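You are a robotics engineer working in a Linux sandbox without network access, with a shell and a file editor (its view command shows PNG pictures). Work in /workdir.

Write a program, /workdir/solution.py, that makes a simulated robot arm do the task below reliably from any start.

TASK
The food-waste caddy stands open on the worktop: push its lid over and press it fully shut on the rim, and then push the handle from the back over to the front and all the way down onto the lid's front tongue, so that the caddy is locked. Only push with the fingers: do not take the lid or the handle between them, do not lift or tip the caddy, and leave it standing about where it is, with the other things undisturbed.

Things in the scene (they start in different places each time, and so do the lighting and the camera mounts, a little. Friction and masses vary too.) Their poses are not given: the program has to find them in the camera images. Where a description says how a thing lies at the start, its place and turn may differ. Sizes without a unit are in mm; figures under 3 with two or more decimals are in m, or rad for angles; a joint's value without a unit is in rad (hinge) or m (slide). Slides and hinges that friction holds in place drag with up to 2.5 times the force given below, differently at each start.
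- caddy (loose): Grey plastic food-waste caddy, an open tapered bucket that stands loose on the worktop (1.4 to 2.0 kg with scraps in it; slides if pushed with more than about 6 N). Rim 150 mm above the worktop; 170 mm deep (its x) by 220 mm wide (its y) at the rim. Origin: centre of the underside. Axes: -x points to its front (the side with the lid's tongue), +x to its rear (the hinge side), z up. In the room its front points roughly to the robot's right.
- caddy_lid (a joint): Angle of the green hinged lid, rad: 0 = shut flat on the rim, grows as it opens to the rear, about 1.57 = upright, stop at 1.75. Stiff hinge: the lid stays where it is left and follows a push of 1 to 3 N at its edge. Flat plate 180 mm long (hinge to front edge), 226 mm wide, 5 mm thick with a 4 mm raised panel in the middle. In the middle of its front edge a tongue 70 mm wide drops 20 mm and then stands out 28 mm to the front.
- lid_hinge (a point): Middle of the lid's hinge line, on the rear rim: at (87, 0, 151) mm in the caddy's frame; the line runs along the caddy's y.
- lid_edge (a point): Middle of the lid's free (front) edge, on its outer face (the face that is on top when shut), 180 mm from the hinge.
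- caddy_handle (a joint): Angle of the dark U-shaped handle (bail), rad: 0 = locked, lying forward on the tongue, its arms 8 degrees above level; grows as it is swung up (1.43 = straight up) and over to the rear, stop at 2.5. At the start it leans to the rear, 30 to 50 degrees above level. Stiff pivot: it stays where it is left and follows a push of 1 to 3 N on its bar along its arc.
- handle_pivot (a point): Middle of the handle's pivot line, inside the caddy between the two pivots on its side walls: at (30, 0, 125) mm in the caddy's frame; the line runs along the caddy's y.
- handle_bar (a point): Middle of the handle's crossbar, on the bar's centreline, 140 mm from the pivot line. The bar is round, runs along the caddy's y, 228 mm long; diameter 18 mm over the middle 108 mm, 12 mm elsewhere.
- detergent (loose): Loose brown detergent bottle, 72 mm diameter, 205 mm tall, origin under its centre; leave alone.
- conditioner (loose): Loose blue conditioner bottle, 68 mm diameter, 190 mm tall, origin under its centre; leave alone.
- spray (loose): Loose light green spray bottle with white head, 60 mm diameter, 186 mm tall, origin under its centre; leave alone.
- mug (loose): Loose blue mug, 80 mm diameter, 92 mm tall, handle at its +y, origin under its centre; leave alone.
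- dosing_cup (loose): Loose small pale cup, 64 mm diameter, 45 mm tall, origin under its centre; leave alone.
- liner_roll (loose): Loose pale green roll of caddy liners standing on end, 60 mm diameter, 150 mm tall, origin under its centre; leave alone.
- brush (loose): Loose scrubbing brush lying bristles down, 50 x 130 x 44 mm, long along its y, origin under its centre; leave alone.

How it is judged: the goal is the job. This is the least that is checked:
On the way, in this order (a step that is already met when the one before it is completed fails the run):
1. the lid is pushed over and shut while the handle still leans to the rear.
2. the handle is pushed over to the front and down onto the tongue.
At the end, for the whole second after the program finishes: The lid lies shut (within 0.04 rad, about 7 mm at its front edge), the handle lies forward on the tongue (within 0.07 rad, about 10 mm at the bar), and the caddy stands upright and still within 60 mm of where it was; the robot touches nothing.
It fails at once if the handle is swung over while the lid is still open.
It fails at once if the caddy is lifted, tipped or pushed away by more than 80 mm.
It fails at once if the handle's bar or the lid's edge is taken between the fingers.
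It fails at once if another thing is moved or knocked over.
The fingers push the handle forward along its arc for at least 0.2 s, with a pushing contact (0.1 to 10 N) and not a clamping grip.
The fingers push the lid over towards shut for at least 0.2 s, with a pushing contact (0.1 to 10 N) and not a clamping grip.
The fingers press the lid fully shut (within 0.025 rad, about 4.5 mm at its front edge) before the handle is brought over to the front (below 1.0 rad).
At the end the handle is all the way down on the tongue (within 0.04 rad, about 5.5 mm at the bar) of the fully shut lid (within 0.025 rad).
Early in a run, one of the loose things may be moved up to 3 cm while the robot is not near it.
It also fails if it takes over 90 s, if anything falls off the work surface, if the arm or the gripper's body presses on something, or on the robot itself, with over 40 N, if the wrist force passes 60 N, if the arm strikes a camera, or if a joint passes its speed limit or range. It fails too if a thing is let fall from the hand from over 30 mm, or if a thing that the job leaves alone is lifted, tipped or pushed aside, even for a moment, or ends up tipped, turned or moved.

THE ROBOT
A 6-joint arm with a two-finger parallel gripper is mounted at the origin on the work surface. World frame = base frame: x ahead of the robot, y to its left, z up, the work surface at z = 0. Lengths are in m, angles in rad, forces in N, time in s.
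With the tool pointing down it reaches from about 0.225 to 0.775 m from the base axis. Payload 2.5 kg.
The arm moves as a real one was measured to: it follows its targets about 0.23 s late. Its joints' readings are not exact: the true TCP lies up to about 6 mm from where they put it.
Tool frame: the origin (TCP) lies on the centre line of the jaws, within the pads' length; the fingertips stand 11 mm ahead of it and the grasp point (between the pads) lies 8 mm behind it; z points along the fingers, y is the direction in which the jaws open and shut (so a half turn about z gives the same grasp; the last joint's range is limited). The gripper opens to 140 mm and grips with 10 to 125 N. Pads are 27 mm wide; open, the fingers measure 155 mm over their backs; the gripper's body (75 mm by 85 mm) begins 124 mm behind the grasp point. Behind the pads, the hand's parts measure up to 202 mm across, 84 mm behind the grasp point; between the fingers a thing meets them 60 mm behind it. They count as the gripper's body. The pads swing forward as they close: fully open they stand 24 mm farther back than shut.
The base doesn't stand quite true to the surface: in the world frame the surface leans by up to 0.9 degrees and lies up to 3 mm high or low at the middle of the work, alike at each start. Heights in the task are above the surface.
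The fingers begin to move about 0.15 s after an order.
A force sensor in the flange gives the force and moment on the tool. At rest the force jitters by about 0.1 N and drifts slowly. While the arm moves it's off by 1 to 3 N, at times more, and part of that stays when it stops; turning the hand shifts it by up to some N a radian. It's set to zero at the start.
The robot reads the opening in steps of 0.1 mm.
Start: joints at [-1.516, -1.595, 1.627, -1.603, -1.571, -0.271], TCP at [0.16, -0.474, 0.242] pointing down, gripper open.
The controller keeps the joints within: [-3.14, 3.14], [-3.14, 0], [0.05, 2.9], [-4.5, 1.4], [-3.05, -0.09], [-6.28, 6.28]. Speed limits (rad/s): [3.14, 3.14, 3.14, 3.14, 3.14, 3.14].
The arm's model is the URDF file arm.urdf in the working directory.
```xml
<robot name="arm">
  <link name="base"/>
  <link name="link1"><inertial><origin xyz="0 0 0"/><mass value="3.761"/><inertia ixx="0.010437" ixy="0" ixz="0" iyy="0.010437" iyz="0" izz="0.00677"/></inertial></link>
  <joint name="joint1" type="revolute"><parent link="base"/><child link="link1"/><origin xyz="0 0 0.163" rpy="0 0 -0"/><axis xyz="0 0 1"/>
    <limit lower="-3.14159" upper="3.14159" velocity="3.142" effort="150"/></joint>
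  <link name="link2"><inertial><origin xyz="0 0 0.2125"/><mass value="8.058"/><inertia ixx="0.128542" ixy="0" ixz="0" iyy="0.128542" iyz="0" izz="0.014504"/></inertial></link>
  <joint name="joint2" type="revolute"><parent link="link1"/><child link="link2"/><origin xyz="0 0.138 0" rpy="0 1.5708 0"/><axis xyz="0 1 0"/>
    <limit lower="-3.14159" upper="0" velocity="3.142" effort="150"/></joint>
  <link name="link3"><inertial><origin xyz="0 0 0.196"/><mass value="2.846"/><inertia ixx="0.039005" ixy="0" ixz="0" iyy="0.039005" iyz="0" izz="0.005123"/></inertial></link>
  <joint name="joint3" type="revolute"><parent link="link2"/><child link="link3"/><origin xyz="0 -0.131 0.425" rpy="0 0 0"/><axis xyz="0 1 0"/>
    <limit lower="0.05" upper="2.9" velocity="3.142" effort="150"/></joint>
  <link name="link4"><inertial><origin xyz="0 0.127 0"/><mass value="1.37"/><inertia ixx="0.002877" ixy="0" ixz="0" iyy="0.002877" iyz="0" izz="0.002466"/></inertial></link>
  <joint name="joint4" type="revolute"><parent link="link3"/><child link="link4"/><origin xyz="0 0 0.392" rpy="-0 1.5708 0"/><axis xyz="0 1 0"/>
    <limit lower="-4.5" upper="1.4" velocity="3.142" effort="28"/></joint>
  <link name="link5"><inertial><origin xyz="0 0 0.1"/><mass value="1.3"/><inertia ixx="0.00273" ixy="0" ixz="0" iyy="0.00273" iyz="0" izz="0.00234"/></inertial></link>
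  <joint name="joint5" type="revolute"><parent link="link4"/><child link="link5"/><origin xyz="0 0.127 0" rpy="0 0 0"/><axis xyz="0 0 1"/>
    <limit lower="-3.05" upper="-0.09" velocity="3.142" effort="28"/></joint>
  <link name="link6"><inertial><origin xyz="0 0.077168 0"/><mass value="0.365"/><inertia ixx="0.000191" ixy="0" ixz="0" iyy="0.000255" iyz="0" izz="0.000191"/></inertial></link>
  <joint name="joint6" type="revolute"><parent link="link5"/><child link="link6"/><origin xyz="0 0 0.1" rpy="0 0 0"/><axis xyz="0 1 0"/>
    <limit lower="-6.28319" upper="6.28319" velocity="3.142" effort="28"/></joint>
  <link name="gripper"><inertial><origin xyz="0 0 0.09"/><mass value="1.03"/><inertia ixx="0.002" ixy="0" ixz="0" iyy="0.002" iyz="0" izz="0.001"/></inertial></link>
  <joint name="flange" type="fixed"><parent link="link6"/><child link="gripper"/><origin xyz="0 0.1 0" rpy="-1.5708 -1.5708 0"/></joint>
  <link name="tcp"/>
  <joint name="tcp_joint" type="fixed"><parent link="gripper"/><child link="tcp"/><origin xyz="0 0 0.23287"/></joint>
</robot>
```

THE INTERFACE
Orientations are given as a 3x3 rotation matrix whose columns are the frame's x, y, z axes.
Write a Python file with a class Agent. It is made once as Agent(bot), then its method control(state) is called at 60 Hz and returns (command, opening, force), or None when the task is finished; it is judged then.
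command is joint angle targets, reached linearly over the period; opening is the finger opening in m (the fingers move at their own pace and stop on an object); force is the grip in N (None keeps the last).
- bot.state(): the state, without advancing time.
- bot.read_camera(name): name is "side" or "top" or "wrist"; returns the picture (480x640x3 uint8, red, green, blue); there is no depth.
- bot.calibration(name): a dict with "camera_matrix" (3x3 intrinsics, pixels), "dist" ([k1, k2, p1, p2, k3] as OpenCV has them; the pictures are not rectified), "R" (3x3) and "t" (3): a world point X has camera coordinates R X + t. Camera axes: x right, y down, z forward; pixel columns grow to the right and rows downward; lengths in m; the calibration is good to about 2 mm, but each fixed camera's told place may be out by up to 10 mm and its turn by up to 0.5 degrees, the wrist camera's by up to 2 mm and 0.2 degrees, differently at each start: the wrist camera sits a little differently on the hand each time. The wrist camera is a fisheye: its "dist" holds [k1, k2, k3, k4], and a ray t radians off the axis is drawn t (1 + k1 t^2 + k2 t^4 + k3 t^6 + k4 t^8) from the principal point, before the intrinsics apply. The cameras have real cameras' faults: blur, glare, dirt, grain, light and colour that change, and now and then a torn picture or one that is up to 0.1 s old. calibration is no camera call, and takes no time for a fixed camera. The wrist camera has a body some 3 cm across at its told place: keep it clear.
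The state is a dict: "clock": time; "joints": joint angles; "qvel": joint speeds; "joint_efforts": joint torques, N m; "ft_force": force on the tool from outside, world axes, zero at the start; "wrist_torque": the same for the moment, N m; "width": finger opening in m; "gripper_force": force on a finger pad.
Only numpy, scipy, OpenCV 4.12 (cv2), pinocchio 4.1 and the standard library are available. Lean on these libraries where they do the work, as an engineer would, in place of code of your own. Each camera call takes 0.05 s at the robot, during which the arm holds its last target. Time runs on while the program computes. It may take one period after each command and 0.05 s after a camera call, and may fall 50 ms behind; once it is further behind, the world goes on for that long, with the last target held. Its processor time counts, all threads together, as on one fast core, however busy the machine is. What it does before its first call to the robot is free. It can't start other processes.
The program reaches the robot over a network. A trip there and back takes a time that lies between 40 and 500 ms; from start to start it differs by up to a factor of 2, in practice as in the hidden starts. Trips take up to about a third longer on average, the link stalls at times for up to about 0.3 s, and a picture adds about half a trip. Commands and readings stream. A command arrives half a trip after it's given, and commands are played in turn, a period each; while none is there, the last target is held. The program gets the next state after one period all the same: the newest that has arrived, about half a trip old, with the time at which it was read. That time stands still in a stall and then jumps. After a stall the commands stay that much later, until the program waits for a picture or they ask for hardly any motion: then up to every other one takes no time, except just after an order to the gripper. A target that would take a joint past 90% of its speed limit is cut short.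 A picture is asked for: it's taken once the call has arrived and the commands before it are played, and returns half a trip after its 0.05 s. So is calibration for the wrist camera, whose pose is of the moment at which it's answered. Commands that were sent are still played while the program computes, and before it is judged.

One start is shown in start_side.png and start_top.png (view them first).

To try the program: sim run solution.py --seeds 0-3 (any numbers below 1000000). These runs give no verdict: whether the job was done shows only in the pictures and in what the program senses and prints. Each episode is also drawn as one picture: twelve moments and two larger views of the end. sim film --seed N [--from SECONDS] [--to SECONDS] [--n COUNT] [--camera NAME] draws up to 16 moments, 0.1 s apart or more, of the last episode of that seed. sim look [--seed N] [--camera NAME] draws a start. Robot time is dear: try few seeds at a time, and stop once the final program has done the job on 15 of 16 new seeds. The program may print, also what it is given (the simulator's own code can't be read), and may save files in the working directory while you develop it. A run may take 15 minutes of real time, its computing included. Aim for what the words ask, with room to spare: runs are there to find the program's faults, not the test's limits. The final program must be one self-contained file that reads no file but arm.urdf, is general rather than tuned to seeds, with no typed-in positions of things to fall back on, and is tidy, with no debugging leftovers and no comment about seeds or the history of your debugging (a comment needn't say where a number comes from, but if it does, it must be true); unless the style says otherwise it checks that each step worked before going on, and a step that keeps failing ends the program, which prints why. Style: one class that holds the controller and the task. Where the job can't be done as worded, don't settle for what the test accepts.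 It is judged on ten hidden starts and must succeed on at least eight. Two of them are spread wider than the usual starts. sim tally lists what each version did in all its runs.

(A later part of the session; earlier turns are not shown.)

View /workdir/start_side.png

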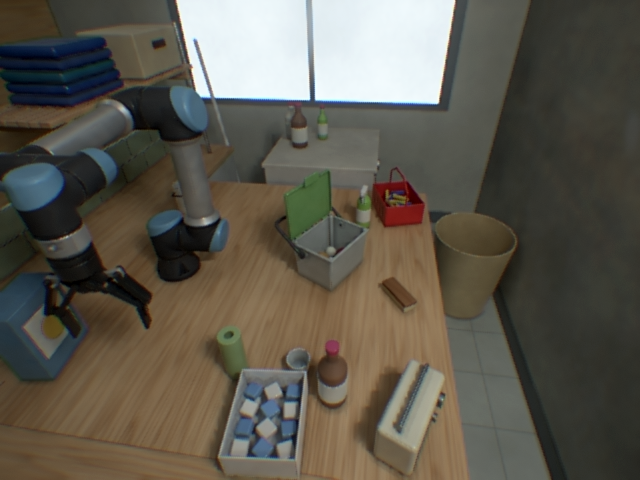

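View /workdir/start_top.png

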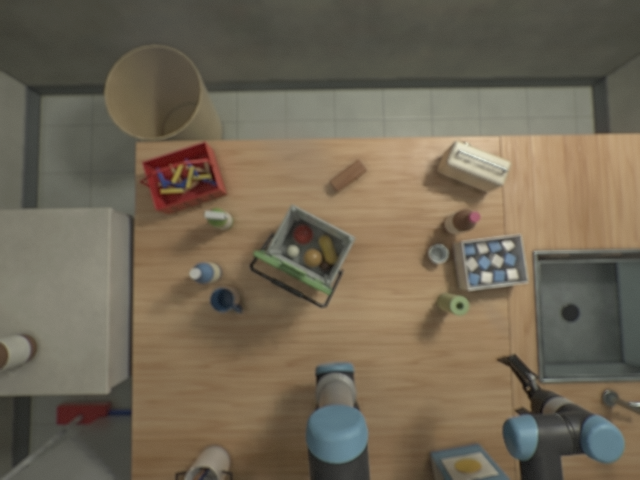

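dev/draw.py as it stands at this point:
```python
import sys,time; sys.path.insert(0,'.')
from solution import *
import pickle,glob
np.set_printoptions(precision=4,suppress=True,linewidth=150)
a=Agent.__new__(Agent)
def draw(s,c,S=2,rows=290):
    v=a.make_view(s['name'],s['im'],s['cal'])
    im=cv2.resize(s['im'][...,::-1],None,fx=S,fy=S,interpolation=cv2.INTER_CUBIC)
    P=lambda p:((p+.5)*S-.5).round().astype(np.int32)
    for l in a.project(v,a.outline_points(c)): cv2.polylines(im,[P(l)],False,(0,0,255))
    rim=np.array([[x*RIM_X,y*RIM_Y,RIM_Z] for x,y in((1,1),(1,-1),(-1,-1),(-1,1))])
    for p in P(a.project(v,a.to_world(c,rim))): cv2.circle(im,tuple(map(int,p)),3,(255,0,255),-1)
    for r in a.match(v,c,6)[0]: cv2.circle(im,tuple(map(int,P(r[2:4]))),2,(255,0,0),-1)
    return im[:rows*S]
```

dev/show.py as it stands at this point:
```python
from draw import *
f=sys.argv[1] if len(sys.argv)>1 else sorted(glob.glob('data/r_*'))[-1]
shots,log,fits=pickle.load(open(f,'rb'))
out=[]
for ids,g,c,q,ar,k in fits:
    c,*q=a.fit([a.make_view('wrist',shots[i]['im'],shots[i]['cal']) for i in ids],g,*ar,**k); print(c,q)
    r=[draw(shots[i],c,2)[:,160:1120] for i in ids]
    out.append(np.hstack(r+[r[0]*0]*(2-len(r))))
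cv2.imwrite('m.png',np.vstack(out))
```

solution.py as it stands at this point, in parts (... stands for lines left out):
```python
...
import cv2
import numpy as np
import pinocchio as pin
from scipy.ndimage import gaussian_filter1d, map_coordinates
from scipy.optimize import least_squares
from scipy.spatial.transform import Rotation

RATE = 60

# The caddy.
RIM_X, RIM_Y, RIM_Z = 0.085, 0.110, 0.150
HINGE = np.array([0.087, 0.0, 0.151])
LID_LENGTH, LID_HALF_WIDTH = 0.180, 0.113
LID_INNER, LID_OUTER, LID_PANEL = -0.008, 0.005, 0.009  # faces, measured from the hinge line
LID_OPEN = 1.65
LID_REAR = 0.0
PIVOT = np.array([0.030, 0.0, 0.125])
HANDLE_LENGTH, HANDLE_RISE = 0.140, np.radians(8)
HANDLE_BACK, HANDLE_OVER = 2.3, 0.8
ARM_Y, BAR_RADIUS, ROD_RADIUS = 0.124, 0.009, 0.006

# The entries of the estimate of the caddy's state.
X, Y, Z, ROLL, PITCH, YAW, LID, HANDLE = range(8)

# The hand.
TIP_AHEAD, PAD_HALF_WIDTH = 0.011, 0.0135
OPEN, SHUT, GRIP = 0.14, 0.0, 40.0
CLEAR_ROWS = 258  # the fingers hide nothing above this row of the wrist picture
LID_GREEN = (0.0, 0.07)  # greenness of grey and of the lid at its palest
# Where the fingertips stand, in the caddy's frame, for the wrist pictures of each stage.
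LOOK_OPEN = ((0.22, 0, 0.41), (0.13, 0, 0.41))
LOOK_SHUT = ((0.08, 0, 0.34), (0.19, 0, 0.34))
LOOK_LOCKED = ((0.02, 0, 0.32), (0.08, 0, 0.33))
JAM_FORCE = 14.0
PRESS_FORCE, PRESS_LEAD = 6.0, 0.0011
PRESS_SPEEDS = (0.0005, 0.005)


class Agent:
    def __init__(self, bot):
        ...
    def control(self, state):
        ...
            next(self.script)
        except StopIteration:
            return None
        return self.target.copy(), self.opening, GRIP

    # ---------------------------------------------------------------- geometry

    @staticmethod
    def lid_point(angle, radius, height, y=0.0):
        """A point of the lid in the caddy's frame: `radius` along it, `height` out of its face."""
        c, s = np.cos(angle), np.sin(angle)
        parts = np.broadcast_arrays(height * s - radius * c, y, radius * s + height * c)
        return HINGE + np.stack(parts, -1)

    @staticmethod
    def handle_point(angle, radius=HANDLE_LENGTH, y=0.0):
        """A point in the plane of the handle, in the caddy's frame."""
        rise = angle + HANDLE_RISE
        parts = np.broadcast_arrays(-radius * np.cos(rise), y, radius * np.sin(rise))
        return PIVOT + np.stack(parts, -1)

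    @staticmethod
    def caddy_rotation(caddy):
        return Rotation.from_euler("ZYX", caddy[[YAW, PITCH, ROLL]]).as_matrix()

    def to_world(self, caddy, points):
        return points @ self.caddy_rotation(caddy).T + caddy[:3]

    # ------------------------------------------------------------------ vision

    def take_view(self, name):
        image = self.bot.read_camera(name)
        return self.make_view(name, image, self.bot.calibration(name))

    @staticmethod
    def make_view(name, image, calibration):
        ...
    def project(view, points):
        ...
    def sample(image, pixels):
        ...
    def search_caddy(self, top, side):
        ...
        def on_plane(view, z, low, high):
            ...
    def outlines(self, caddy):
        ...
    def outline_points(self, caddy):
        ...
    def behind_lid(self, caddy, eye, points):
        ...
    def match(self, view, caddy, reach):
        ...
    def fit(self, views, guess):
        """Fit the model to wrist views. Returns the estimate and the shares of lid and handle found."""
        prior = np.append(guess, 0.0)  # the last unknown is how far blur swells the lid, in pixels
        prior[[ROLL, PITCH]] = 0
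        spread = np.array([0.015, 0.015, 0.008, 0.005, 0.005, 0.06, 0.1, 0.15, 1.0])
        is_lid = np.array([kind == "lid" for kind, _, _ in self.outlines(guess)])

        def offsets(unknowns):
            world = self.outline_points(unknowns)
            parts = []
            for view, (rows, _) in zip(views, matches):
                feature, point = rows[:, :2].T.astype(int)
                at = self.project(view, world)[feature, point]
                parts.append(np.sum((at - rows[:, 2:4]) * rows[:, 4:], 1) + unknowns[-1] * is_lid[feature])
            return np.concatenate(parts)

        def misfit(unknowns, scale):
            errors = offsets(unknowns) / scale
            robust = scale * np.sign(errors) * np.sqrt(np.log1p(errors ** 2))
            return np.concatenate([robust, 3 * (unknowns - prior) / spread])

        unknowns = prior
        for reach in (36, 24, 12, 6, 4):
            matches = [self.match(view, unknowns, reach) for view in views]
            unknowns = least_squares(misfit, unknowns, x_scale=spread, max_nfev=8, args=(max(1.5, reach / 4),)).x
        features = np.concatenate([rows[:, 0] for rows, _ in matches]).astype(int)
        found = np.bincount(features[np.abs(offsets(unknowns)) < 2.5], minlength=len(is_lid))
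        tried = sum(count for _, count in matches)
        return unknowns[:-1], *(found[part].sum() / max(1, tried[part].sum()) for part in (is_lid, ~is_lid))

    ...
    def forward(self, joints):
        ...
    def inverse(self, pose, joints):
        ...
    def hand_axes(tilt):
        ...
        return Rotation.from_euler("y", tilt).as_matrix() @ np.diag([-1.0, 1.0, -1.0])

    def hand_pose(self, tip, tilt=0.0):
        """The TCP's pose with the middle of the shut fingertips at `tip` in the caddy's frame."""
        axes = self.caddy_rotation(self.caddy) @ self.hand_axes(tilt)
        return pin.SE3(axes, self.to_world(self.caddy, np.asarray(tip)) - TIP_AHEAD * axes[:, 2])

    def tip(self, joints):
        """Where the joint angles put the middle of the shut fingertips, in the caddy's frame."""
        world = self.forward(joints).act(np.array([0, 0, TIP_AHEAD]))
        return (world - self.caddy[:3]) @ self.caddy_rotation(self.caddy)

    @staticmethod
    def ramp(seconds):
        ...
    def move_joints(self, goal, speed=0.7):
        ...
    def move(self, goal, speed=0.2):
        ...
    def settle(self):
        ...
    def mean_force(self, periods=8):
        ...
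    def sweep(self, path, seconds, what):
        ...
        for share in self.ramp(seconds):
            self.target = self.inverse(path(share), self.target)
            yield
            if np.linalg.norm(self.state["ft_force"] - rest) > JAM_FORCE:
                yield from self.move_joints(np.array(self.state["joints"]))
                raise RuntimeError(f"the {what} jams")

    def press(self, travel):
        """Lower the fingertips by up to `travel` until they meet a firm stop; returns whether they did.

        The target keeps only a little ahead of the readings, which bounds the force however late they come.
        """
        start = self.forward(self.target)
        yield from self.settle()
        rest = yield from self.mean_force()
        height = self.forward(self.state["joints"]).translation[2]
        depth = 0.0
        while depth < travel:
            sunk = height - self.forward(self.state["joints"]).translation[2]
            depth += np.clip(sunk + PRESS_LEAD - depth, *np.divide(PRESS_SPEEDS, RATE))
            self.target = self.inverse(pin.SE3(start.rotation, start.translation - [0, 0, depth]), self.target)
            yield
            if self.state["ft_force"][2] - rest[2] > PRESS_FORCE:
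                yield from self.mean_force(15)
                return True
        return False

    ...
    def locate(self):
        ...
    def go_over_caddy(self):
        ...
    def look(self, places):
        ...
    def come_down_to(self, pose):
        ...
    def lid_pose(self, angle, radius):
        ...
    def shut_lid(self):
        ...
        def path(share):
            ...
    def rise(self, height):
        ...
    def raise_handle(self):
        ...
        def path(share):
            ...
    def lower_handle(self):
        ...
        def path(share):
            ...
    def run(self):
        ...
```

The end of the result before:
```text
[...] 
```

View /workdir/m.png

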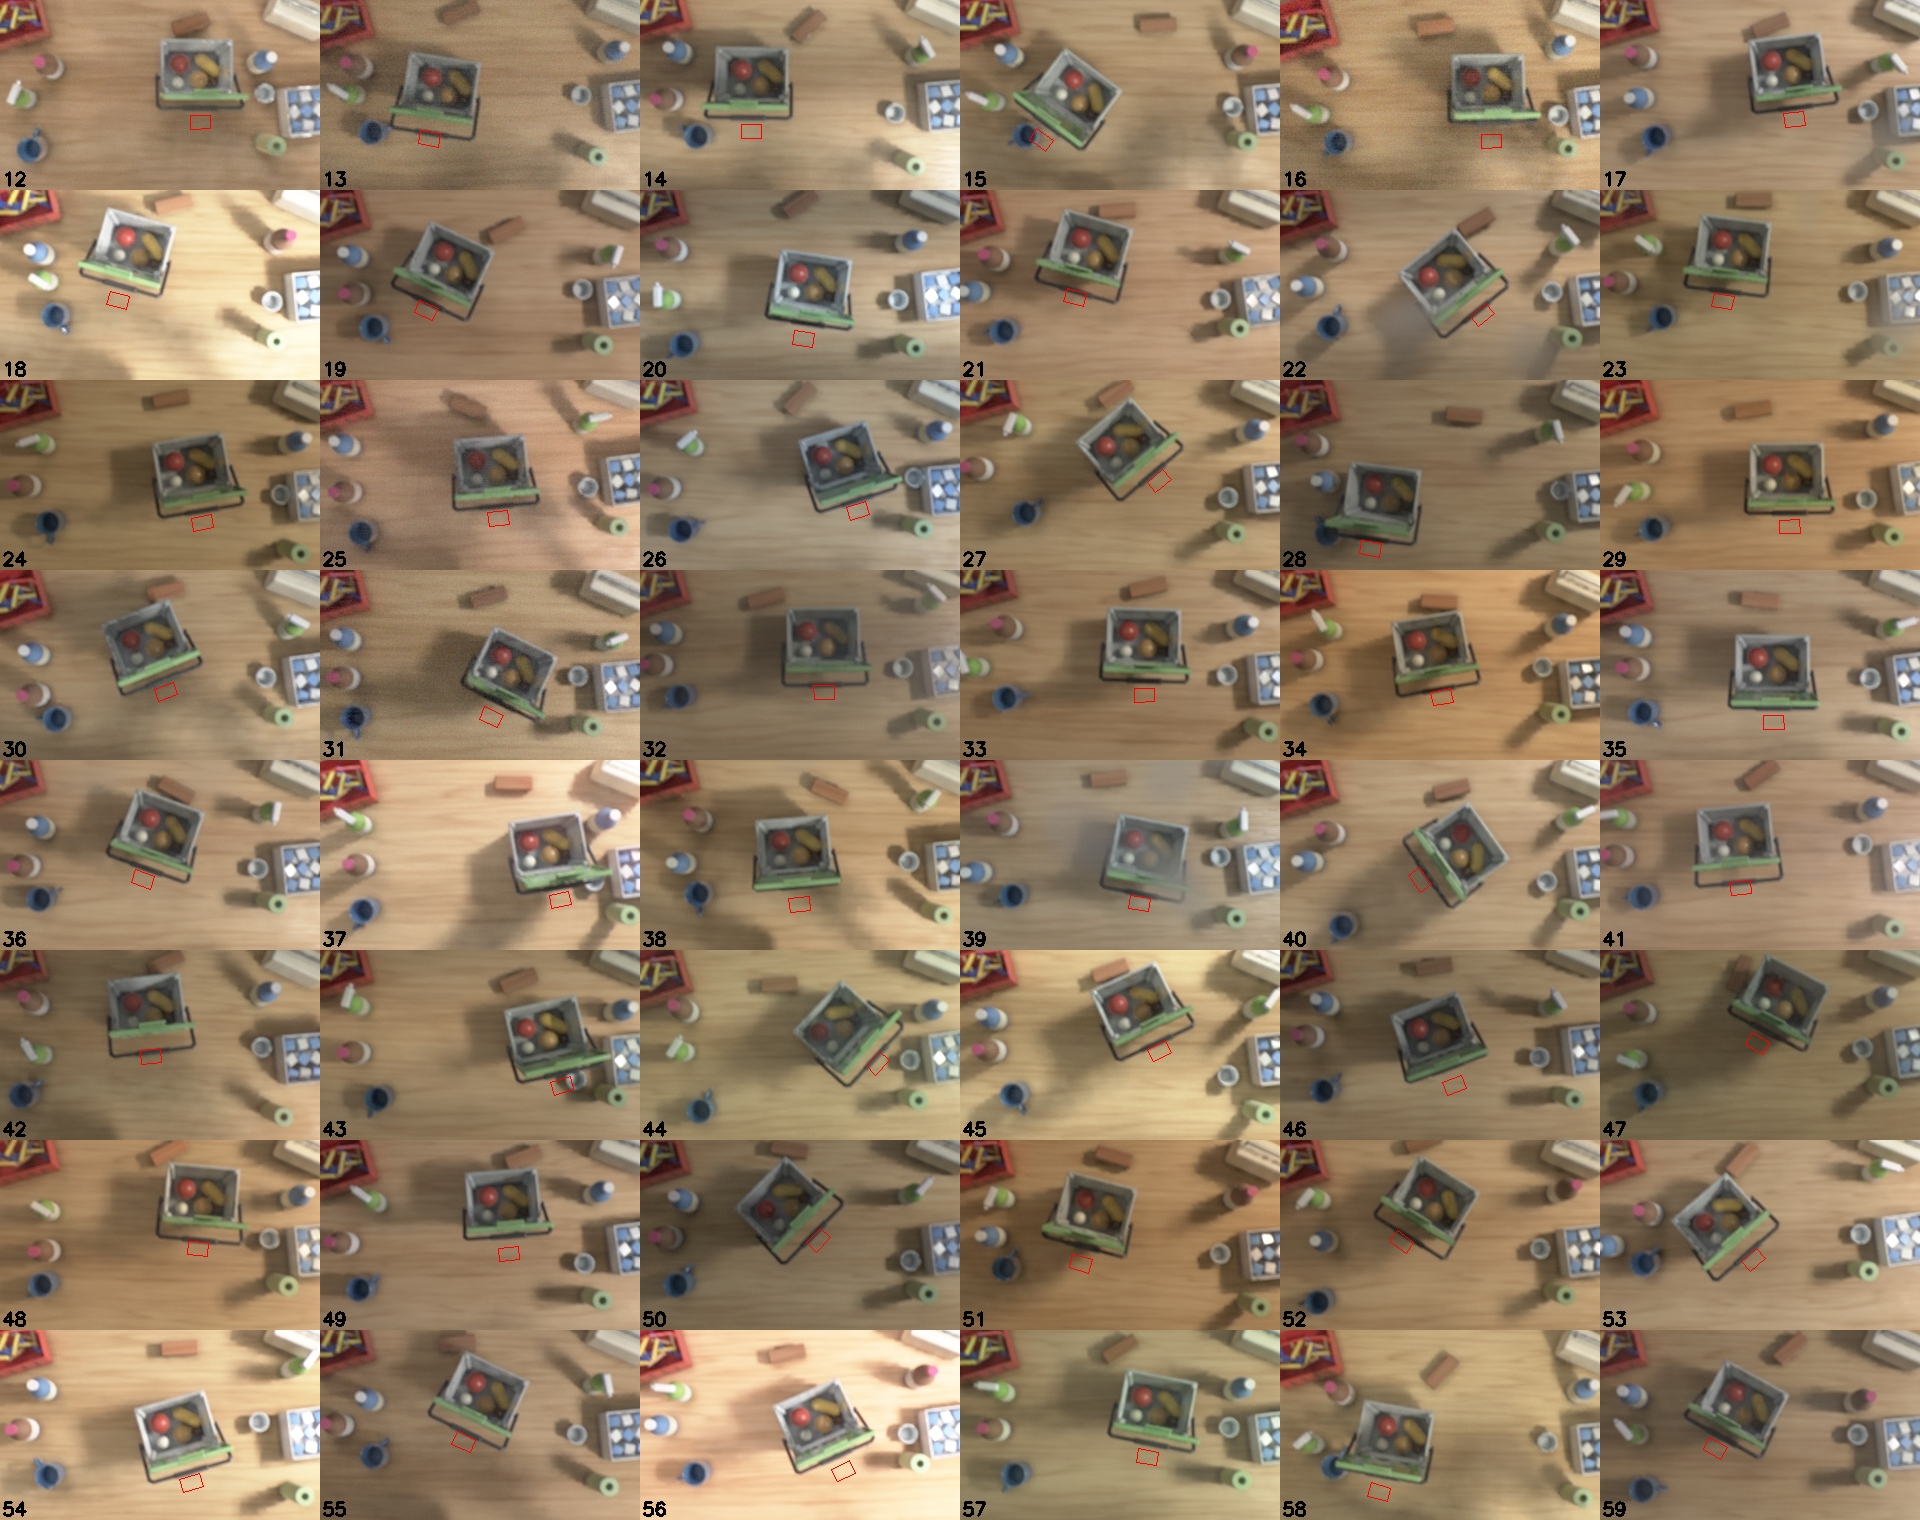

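```bash
cd /workdir; python3 - <<'EOF'
s=open('solution.py').read()
def rep(a,b):
    global s
    assert a in s,a
    s=s.replace(a,b)
rep("LID_INNER, LID_OUTER, LID_PANEL = -0.008, 0.005, 0.009  # faces, measured from the hinge line","LID_INNER, LID_OUTER = -0.008, 0.005  # lower edge of its skirt and outer face, from the hinge line")
rep("LID_OPEN = 1.65","LID_OPEN = 1.62")
rep("TIP_AHEAD, PAD_HALF_WIDTH = 0.011, 0.0135","TIP_AHEAD, PAD_HALF_WIDTH = 0.011, 0.0135\nWRIST_BEHIND = 0.344  # from the fingertips to the wrist's centre\nWRIST_RANGE = (0.225, 0.80)  # how near to and how far from the base axis the wrist may go")
rep('''    def tip(self, joints):''','''    def lean(self, tip, wanted):
        """The hand's lean nearest to `wanted` that keeps the wrist within its range."""
        place = self.to_world(self.caddy, tip)[:2]
        distance = np.linalg.norm(place)
        inwards = max(0.3, -self.caddy_rotation(self.caddy)[:2, 0] @ place / distance)
        most, least = np.arcsin(np.clip((distance - np.array(WRIST_RANGE)) / (WRIST_BEHIND * inwards), 0, 1))
        return np.clip(wanted, least, most)

    def tip(self, joints):''')
i=s.index("    def press(self")
s=s[:i]+'''    def shift(self, offset, speed=0.2):
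        """Move the hand by an offset given in the caddy's axes."""
        pose = self.forward(self.target)
        pose.translation += self.caddy_rotation(self.caddy) @ offset
        yield from self.move(pose, speed)

    def come_down_to(self, pose):
        """Shut the fingers, travel level to above the pose and descend to it."""
        self.opening = SHUT
        above = pose.copy()
        above.translation[2] = self.forward(self.target).translation[2]
        yield from self.move(above)
        yield from self.settle()
        yield from self.move(pose, 0.15)
        yield from self.settle()

    def press(self, direction, travel):
        """Creep along `direction` (caddy's axes) until the fingertips meet a firm stop, then lift off.

        The target keeps only a little ahead of the readings, which bounds the force however late they come.
        Returns the world point of the stop, or None if there was none within `travel`.
        """
        yield from self.shift([0, 0, 0.002])
        yield from self.settle()
        rest = yield from self.mean_force()
        direction = self.caddy_rotation(self.caddy) @ direction
        start, origin = self.forward(self.target), self.fingertips()
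        depth, stop = 0.0, None
        while depth < travel and stop is None:
            sunk = (self.fingertips() - origin) @ direction
            depth += np.clip(sunk + PRESS_LEAD - depth, *np.divide(PRESS_SPEEDS, RATE))
            self.target = self.inverse(pin.SE3(start.rotation, start.translation + depth * direction), self.target)
            yield
            if (rest - self.state["ft_force"]) @ direction > PRESS_FORCE:
                yield from self.mean_force(15)
                stop = self.fingertips()
        yield from self.shift([0, 0, 0.03])
        return stop

    # -------------------------------------------------------------------- task

    def locate(self):
        """Find the caddy roughly with the fixed cameras."""
        for _ in range(TRIES):
            self.caddy, green = self.search_caddy(self.take_view("top"), self.take_view("side"))
            yield
            if green > 0.3:
                return
        raise RuntimeError("no open caddy is in sight")

    def go_over_caddy(self):
        """Rise above everything on the worktop and swing round to the first looking place."""
        start, goal = self.forward(self.target), self.hand_pose(LOOK_OPEN[0])
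        start.translation[2] = goal.translation[2]
        yield from self.move(start, 0.3)
        swung = self.target.copy()
        swung[0] += np.arctan2(*goal.translation[1::-1]) - np.arctan2(*start.translation[1::-1])
        swung[5] -= pin.log3(goal.rotation @ self.forward(swung).rotation.T)[2]
        yield from self.move_joints(self.inverse(goal, swung))

    def look(self, places, joint, angles):
        """Update the estimate from wrist pictures, trying each of `angles` for a joint until the model fits."""
        for _ in range(TRIES):
            views = []
            for place in places:
                self.opening = OPEN
                yield from self.move(self.hand_pose(place))
                yield from self.settle()
                views.append(self.take_view("wrist"))
            fits = []
            for angle in angles:
                guess = self.caddy.copy()
                guess[joint] = angle
                fits.append(self.fit(views, guess))
                if fits[-1][1] > GOOD_FIT:
                    break
            caddy, quality = max(fits, key=lambda fit: fit[1])
            if quality > USABLE_FIT:
                self.caddy = caddy
                if self.lid_touch is not None:  # touch tells the height better than the pictures do
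                    self.caddy[Z] += self.to_caddy(self.lid_touch)[2] - HINGE[2] - LID_OUTER
                return
            places = places[::-1]
        raise RuntimeError("the wrist pictures do not show the caddy clearly")

    def shut_lid(self):
        """Sweep the lid over with the fingertips' front edge and press it down; returns whether it is shut.

        The fingertips slip a little towards the hinge, so that friction holds the caddy down.
        """
        first, last = self.caddy[LID] + 0.16, 0.05

        def path(share):
            angle = first + share * (last - first)
            edge = self.lid_point(angle, 0.155 - 0.015 * share, LID_OUTER)
            tilt = self.lean(edge, 0.22 * (angle - last))
            return self.hand_pose(edge - PAD_HALF_WIDTH * self.hand_axes(tilt)[:, 0], tilt)

        yield from self.come_down_to(path(0))
        yield from self.sweep(path, 1 + 2.3 * first, "lid")
        stop = yield from self.press(np.array([0.0, 0.0, -1.0]), 0.025)
        if stop is None:
            yield from self.move(self.hand_pose((0, 0, LOOK_OPEN[0][2])))
            yield from self.look(LOOK_OPEN, LID, np.arange(0, 1.8, 0.25))
            return False
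        self.lid_touch = stop
        yield from self.move(self.hand_pose((0, 0, LOOK_SHUT[0][2] - 0.03)))
        yield from self.look(LOOK_SHUT, LID, (0.0, 0.2))
        if self.caddy[LID] > 0.06:
            self.lid_touch = None
        return self.lid_touch is not None

    def raise_handle(self):
        """Push the bar up and over the top with the front of the fingers; returns whether it is over.

        The fingers lean with the arc and slip the way the bar goes, so that friction helps it on.
        """
        first = self.caddy[HANDLE] + 0.08

        def path(share):
            angle = first + share * (HANDLE_OVER - first)
            bar = self.handle_point(angle)
            tilt = self.lean(bar + [0.03, 0, 0], np.interp(angle, (1.2, 2.3), (0.0, 0.45)))
            overlap = 0.016 + 0.015 * (angle - 1.55) ** 2
            front, _, down = self.hand_axes(tilt).T
            return self.hand_pose(bar - (BAR_RADIUS + PAD_HALF_WIDTH) * front + overlap * down, tilt)

        behind = path(0)
        behind.translation += self.caddy_rotation(self.caddy) @ [0.018, 0, 0]
        yield from self.come_down_to(behind)
        yield from self.move(path(0), 0.05)
        yield from self.sweep(path, 1 + 2.3 * (first - HANDLE_OVER), "handle")
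        yield from self.shift([0.012, 0, 0])
        yield from self.shift([0, 0, 0.08])
        yield from self.look(LOOK_LOCKED, HANDLE, np.arange(HANDLE_OVER, 2.5, 0.3))
        return self.caddy[HANDLE] < HANDLE_OVER + 0.15

    def lower_handle(self):
        """Bring the bar down under the fingertips and press it home; returns whether it lies on the tongue.

        The fingertips end a little ahead of the bar, clear of the lid's edge.
        """
        first, last = max(0.0, self.caddy[HANDLE]) + 0.12, 0.05

        def path(share):
            angle = first + share * (last - first)
            bar = self.handle_point(angle)
            tilt = self.lean(bar, 0.4 * (angle - last))
            front, _, down = self.hand_axes(tilt).T
            ahead = np.interp(angle, (0.0, HANDLE_OVER), (0.006, -0.001))
            return self.hand_pose(bar - BAR_RADIUS * down + ahead * front, tilt)

        yield from self.come_down_to(path(0))
        yield from self.sweep(path, 1 + 2.3 * first, "handle")
        stop = yield from self.press(np.array([-np.sin(HANDLE_RISE), 0.0, -np.cos(HANDLE_RISE)]), 0.018)
        gap = np.inf if stop is None else self.to_caddy(stop)[2] - self.handle_point(0.0)[2] - BAR_RADIUS
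        print("gap", gap)
        yield from self.move(self.hand_pose((-0.06, 0, 0.28)))
        yield from self.look(LOOK_LOCKED, HANDLE, (0.0, 0.3, 0.6))
        return gap < 0.004 and self.caddy[HANDLE] < 0.06

    def run(self):
        steps = ((self.shut_lid, "the lid does not shut"),
                 (self.raise_handle, "the handle does not come over"),
                 (self.lower_handle, "the handle does not go down on the tongue"))
        try:
            yield from self.locate()
            yield from self.go_over_caddy()
            yield from self.look(LOOK_OPEN, LID, (LID_OPEN, 1.48, 1.75, 1.34))
            for step, failure in steps:
                for _ in range(TRIES):
                    if (yield from step()):
                        break
                    if self.state["clock"] > LAST_RETRY:
                        raise RuntimeError(f"{failure}, and time is running out")
                else:
                    raise RuntimeError(failure)
            print("The lid is shut and the handle lies on the tongue.")
        except RuntimeError as error:
            print(f"Stopped: {error}.")
'''
i=s.index("    def tip(self"); j=s.index("    @staticmethod\n    def ramp")
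s=s[:i]+'''    def fingertips(self):
        """The world point at which the readings put the middle of the shut fingertips."""
        return self.forward(self.state["joints"]).act(np.array([0, 0, TIP_AHEAD]))

'''+s[j:]
rep('''    # ------------------------------------------------------------------ vision''','''    def to_caddy(self, point):
        return (point - self.caddy[:3]) @ self.caddy_rotation(self.caddy)

    # ------------------------------------------------------------------ vision''')
rep("return unknowns[:-1], *(found[part].sum() / max(1, tried[part].sum()) for part in (is_lid, ~is_lid))","return unknowns[:-1], min(found[part].sum() / max(20, tried[part].sum()) for part in (is_lid, ~is_lid))")
rep("Returns the estimate and the shares of lid and handle found.\"\"\"","\n\n        Returns the estimate and the share that was found of the lid or of the handle, whichever is less.\n        \"\"\"")
s=s.replace("wrist views. \n","wrist views.\n")
rep("JAM_FORCE = 14.0","GOOD_FIT, USABLE_FIT = 0.75, 0.45\nTRIES, LAST_RETRY = 3, 70.0\nJAM_FORCE = 14.0")
open('solution.py','w').write(s)
t=open('dev/tr.py').read().replace("import re","import re\na.tip=lambda q:a.to_caddy(a.forward(q).act(np.array([0,0,TIP_AHEAD])))")
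open('dev/tr.py','w').write(t)
EOF
cat > dev/survey.py <<'EOF'

_L=Agent
class Agent(_L):
    def run(s):
        yield from _Base.run(s)
        s.opening=SHUT
        yield from s.move(s.hand_pose((-.05,0,.22))); yield from s.settle()
        for x,y,z in ((-.04,0,.163),(-.04,.103,.16),(-.04,-.103,.16),(-.118,0,.157),(-.095,0,.159)):
            yield from s.move(s.hand_pose((x,y,.185))); yield from s.move(s.hand_pose((x,y,z-.001)))
            p=yield from s.press(np.array([0,0,-1.]),.012)
            print('survey',None if p is None else s.to_caddy(p).round(4))
EOF
cat solution.py dev/tail.py dev/survey.py > dev/logged.py; sim run dev/logged.py --seeds 0-0
```

```text
seed 0: ran (88.08 s, 3.73 s of it while the program computed)
  peaks (forces smoothed over 0.04 s; joint_speed as a share of its limit): {'wrist_N': 10.99, 'joint_speed': 0.27}
  printed:
    fit t=6.7 [0.5346, 0.0493, 0.0035, -0.0027, 0.0002, 2.627, 1.6989, 2.4414] [0.67]
    fit t=6.7 [0.5249, 0.0561, -0.0068, -0.0002, 0.0005, 2.6261, 1.4559, 2.29] [0.17]
    fit t=6.7 [0.5348, 0.0491, 0.0037, -0.0027, -0.0002, 2.6268, 1.7006, 2.4454] [0.69]
    fit t=6.7 [0.5241, 0.0561, -0.008, -0.0002, 0.0005, 2.6253, 1.3318, 2.2829] [0.11]
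    fit t=25.8 [0.534, 0.0482, 0.0035, -0.0005, -0.0001, 2.6228, -0.0271, 2.4388] [0.66]
    fit t=25.8 [0.5334, 0.0484, 0.0025, -0.0006, -0.0003, 2.6217, 0.0158, 2.43] [0.66]
    fit t=40.3 [0.5335, 0.0471, 0.0037, -0.0007, -0.0001, 2.6176, -0.0193, 0.8151] [0.7]
    fit t=40.3 [0.5335, 0.0472, -0.0008, 0.0002, 0.0004, 2.6145, 0.0047, 1.144] [0.08]
    fit t=40.3 [0.5337, 0.0471, -0.0, -0.0001, 0.0, 2.6192, -0.0042, 1.1636] [0.11]
    fit t=40.3 [0.5334, 0.0472, 0.0013, -0.0001, 0.0, 2.6169, -0.0056, 1.7488] [0.1]
    fit t=40.3 [0.5336, 0.0471, 0.0028, -0.0001, 0.0, 2.6178, -0.0175, 2.0152] [0.03]
    fit t=40.3 [0.5337, 0.0471, 0.0034, -0.0001, 0.0, 2.6172, -0.0211, 2.3] [0.0]
    gap 0.00012726718996359555
    fit t=58.0 [0.5324, 0.0472, 0.0073, -0.0006, 0.0006, 2.617, 0.049, -0.0384] [0.74]
    fit t=58.0 [0.5326, 0.0464, 0.0021, -0.0001, 0.0004, 2.6166, 0.1035, 0.0269] [0.77]
    The lid is shut and the handle lies on the tongue.
    survey [-4.01e-02 -1.00e-04  1.56e-01]
    survey [-0.0401  0.1029  0.1548]
    survey [-0.0401 -0.1031  0.1572]
    survey [-1.181e-01 -1.000e-04  1.536e-01]
    survey [-9.510e-02 -1.000e-04  1.562e-01]
    data/r_220022898.pkl
seed 0 drawn, picture: /workdir/pics/film_5_0.png
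1 run
```

```bash
cd /workdir; cat > dev/show.py <<'EOF'
from draw import *
f=sys.argv[1] if len(sys.argv)>1 else sorted(glob.glob('data/r_*'))[-1]
shots,log,fits=pickle.load(open(f,'rb'))
out=[];seen=[]
for ids,g,c,q,ar,k in fits:
    if ids in seen: continue
    seen.append(ids)
    c,*q=a.fit([a.make_view('wrist',shots[i]['im'],shots[i]['cal']) for i in ids],g,*ar,**k); print(c,q)
    r=[draw(shots[i],c,2,270)[:,160:1120] for i in ids]
    out.append(np.hstack(r+[r[0]*0]*(2-len(r))))
cv2.imwrite('m.png',np.vstack(out))
EOF
python3 dev/show.py
```

View /workdir/m.png

```text
[ 0.5346  0.0493  0.0035 -0.0027  0.0002  2.627   1.6989  2.4414] [np.float64(0.6666666666666666)]
[ 0.534   0.0482  0.0035 -0.0005 -0.0001  2.6228 -0.0271  2.4388] [np.float64(0.6627906976744186)]
[ 0.5335  0.0471  0.0037 -0.0007 -0.0001  2.6176 -0.0193  0.8151] [np.float64(0.6981132075471698)]
[ 0.5324  0.0472  0.0073 -0.0006  0.0006  2.617   0.049  -0.0384] [np.float64(0.7358490566037735)]
```

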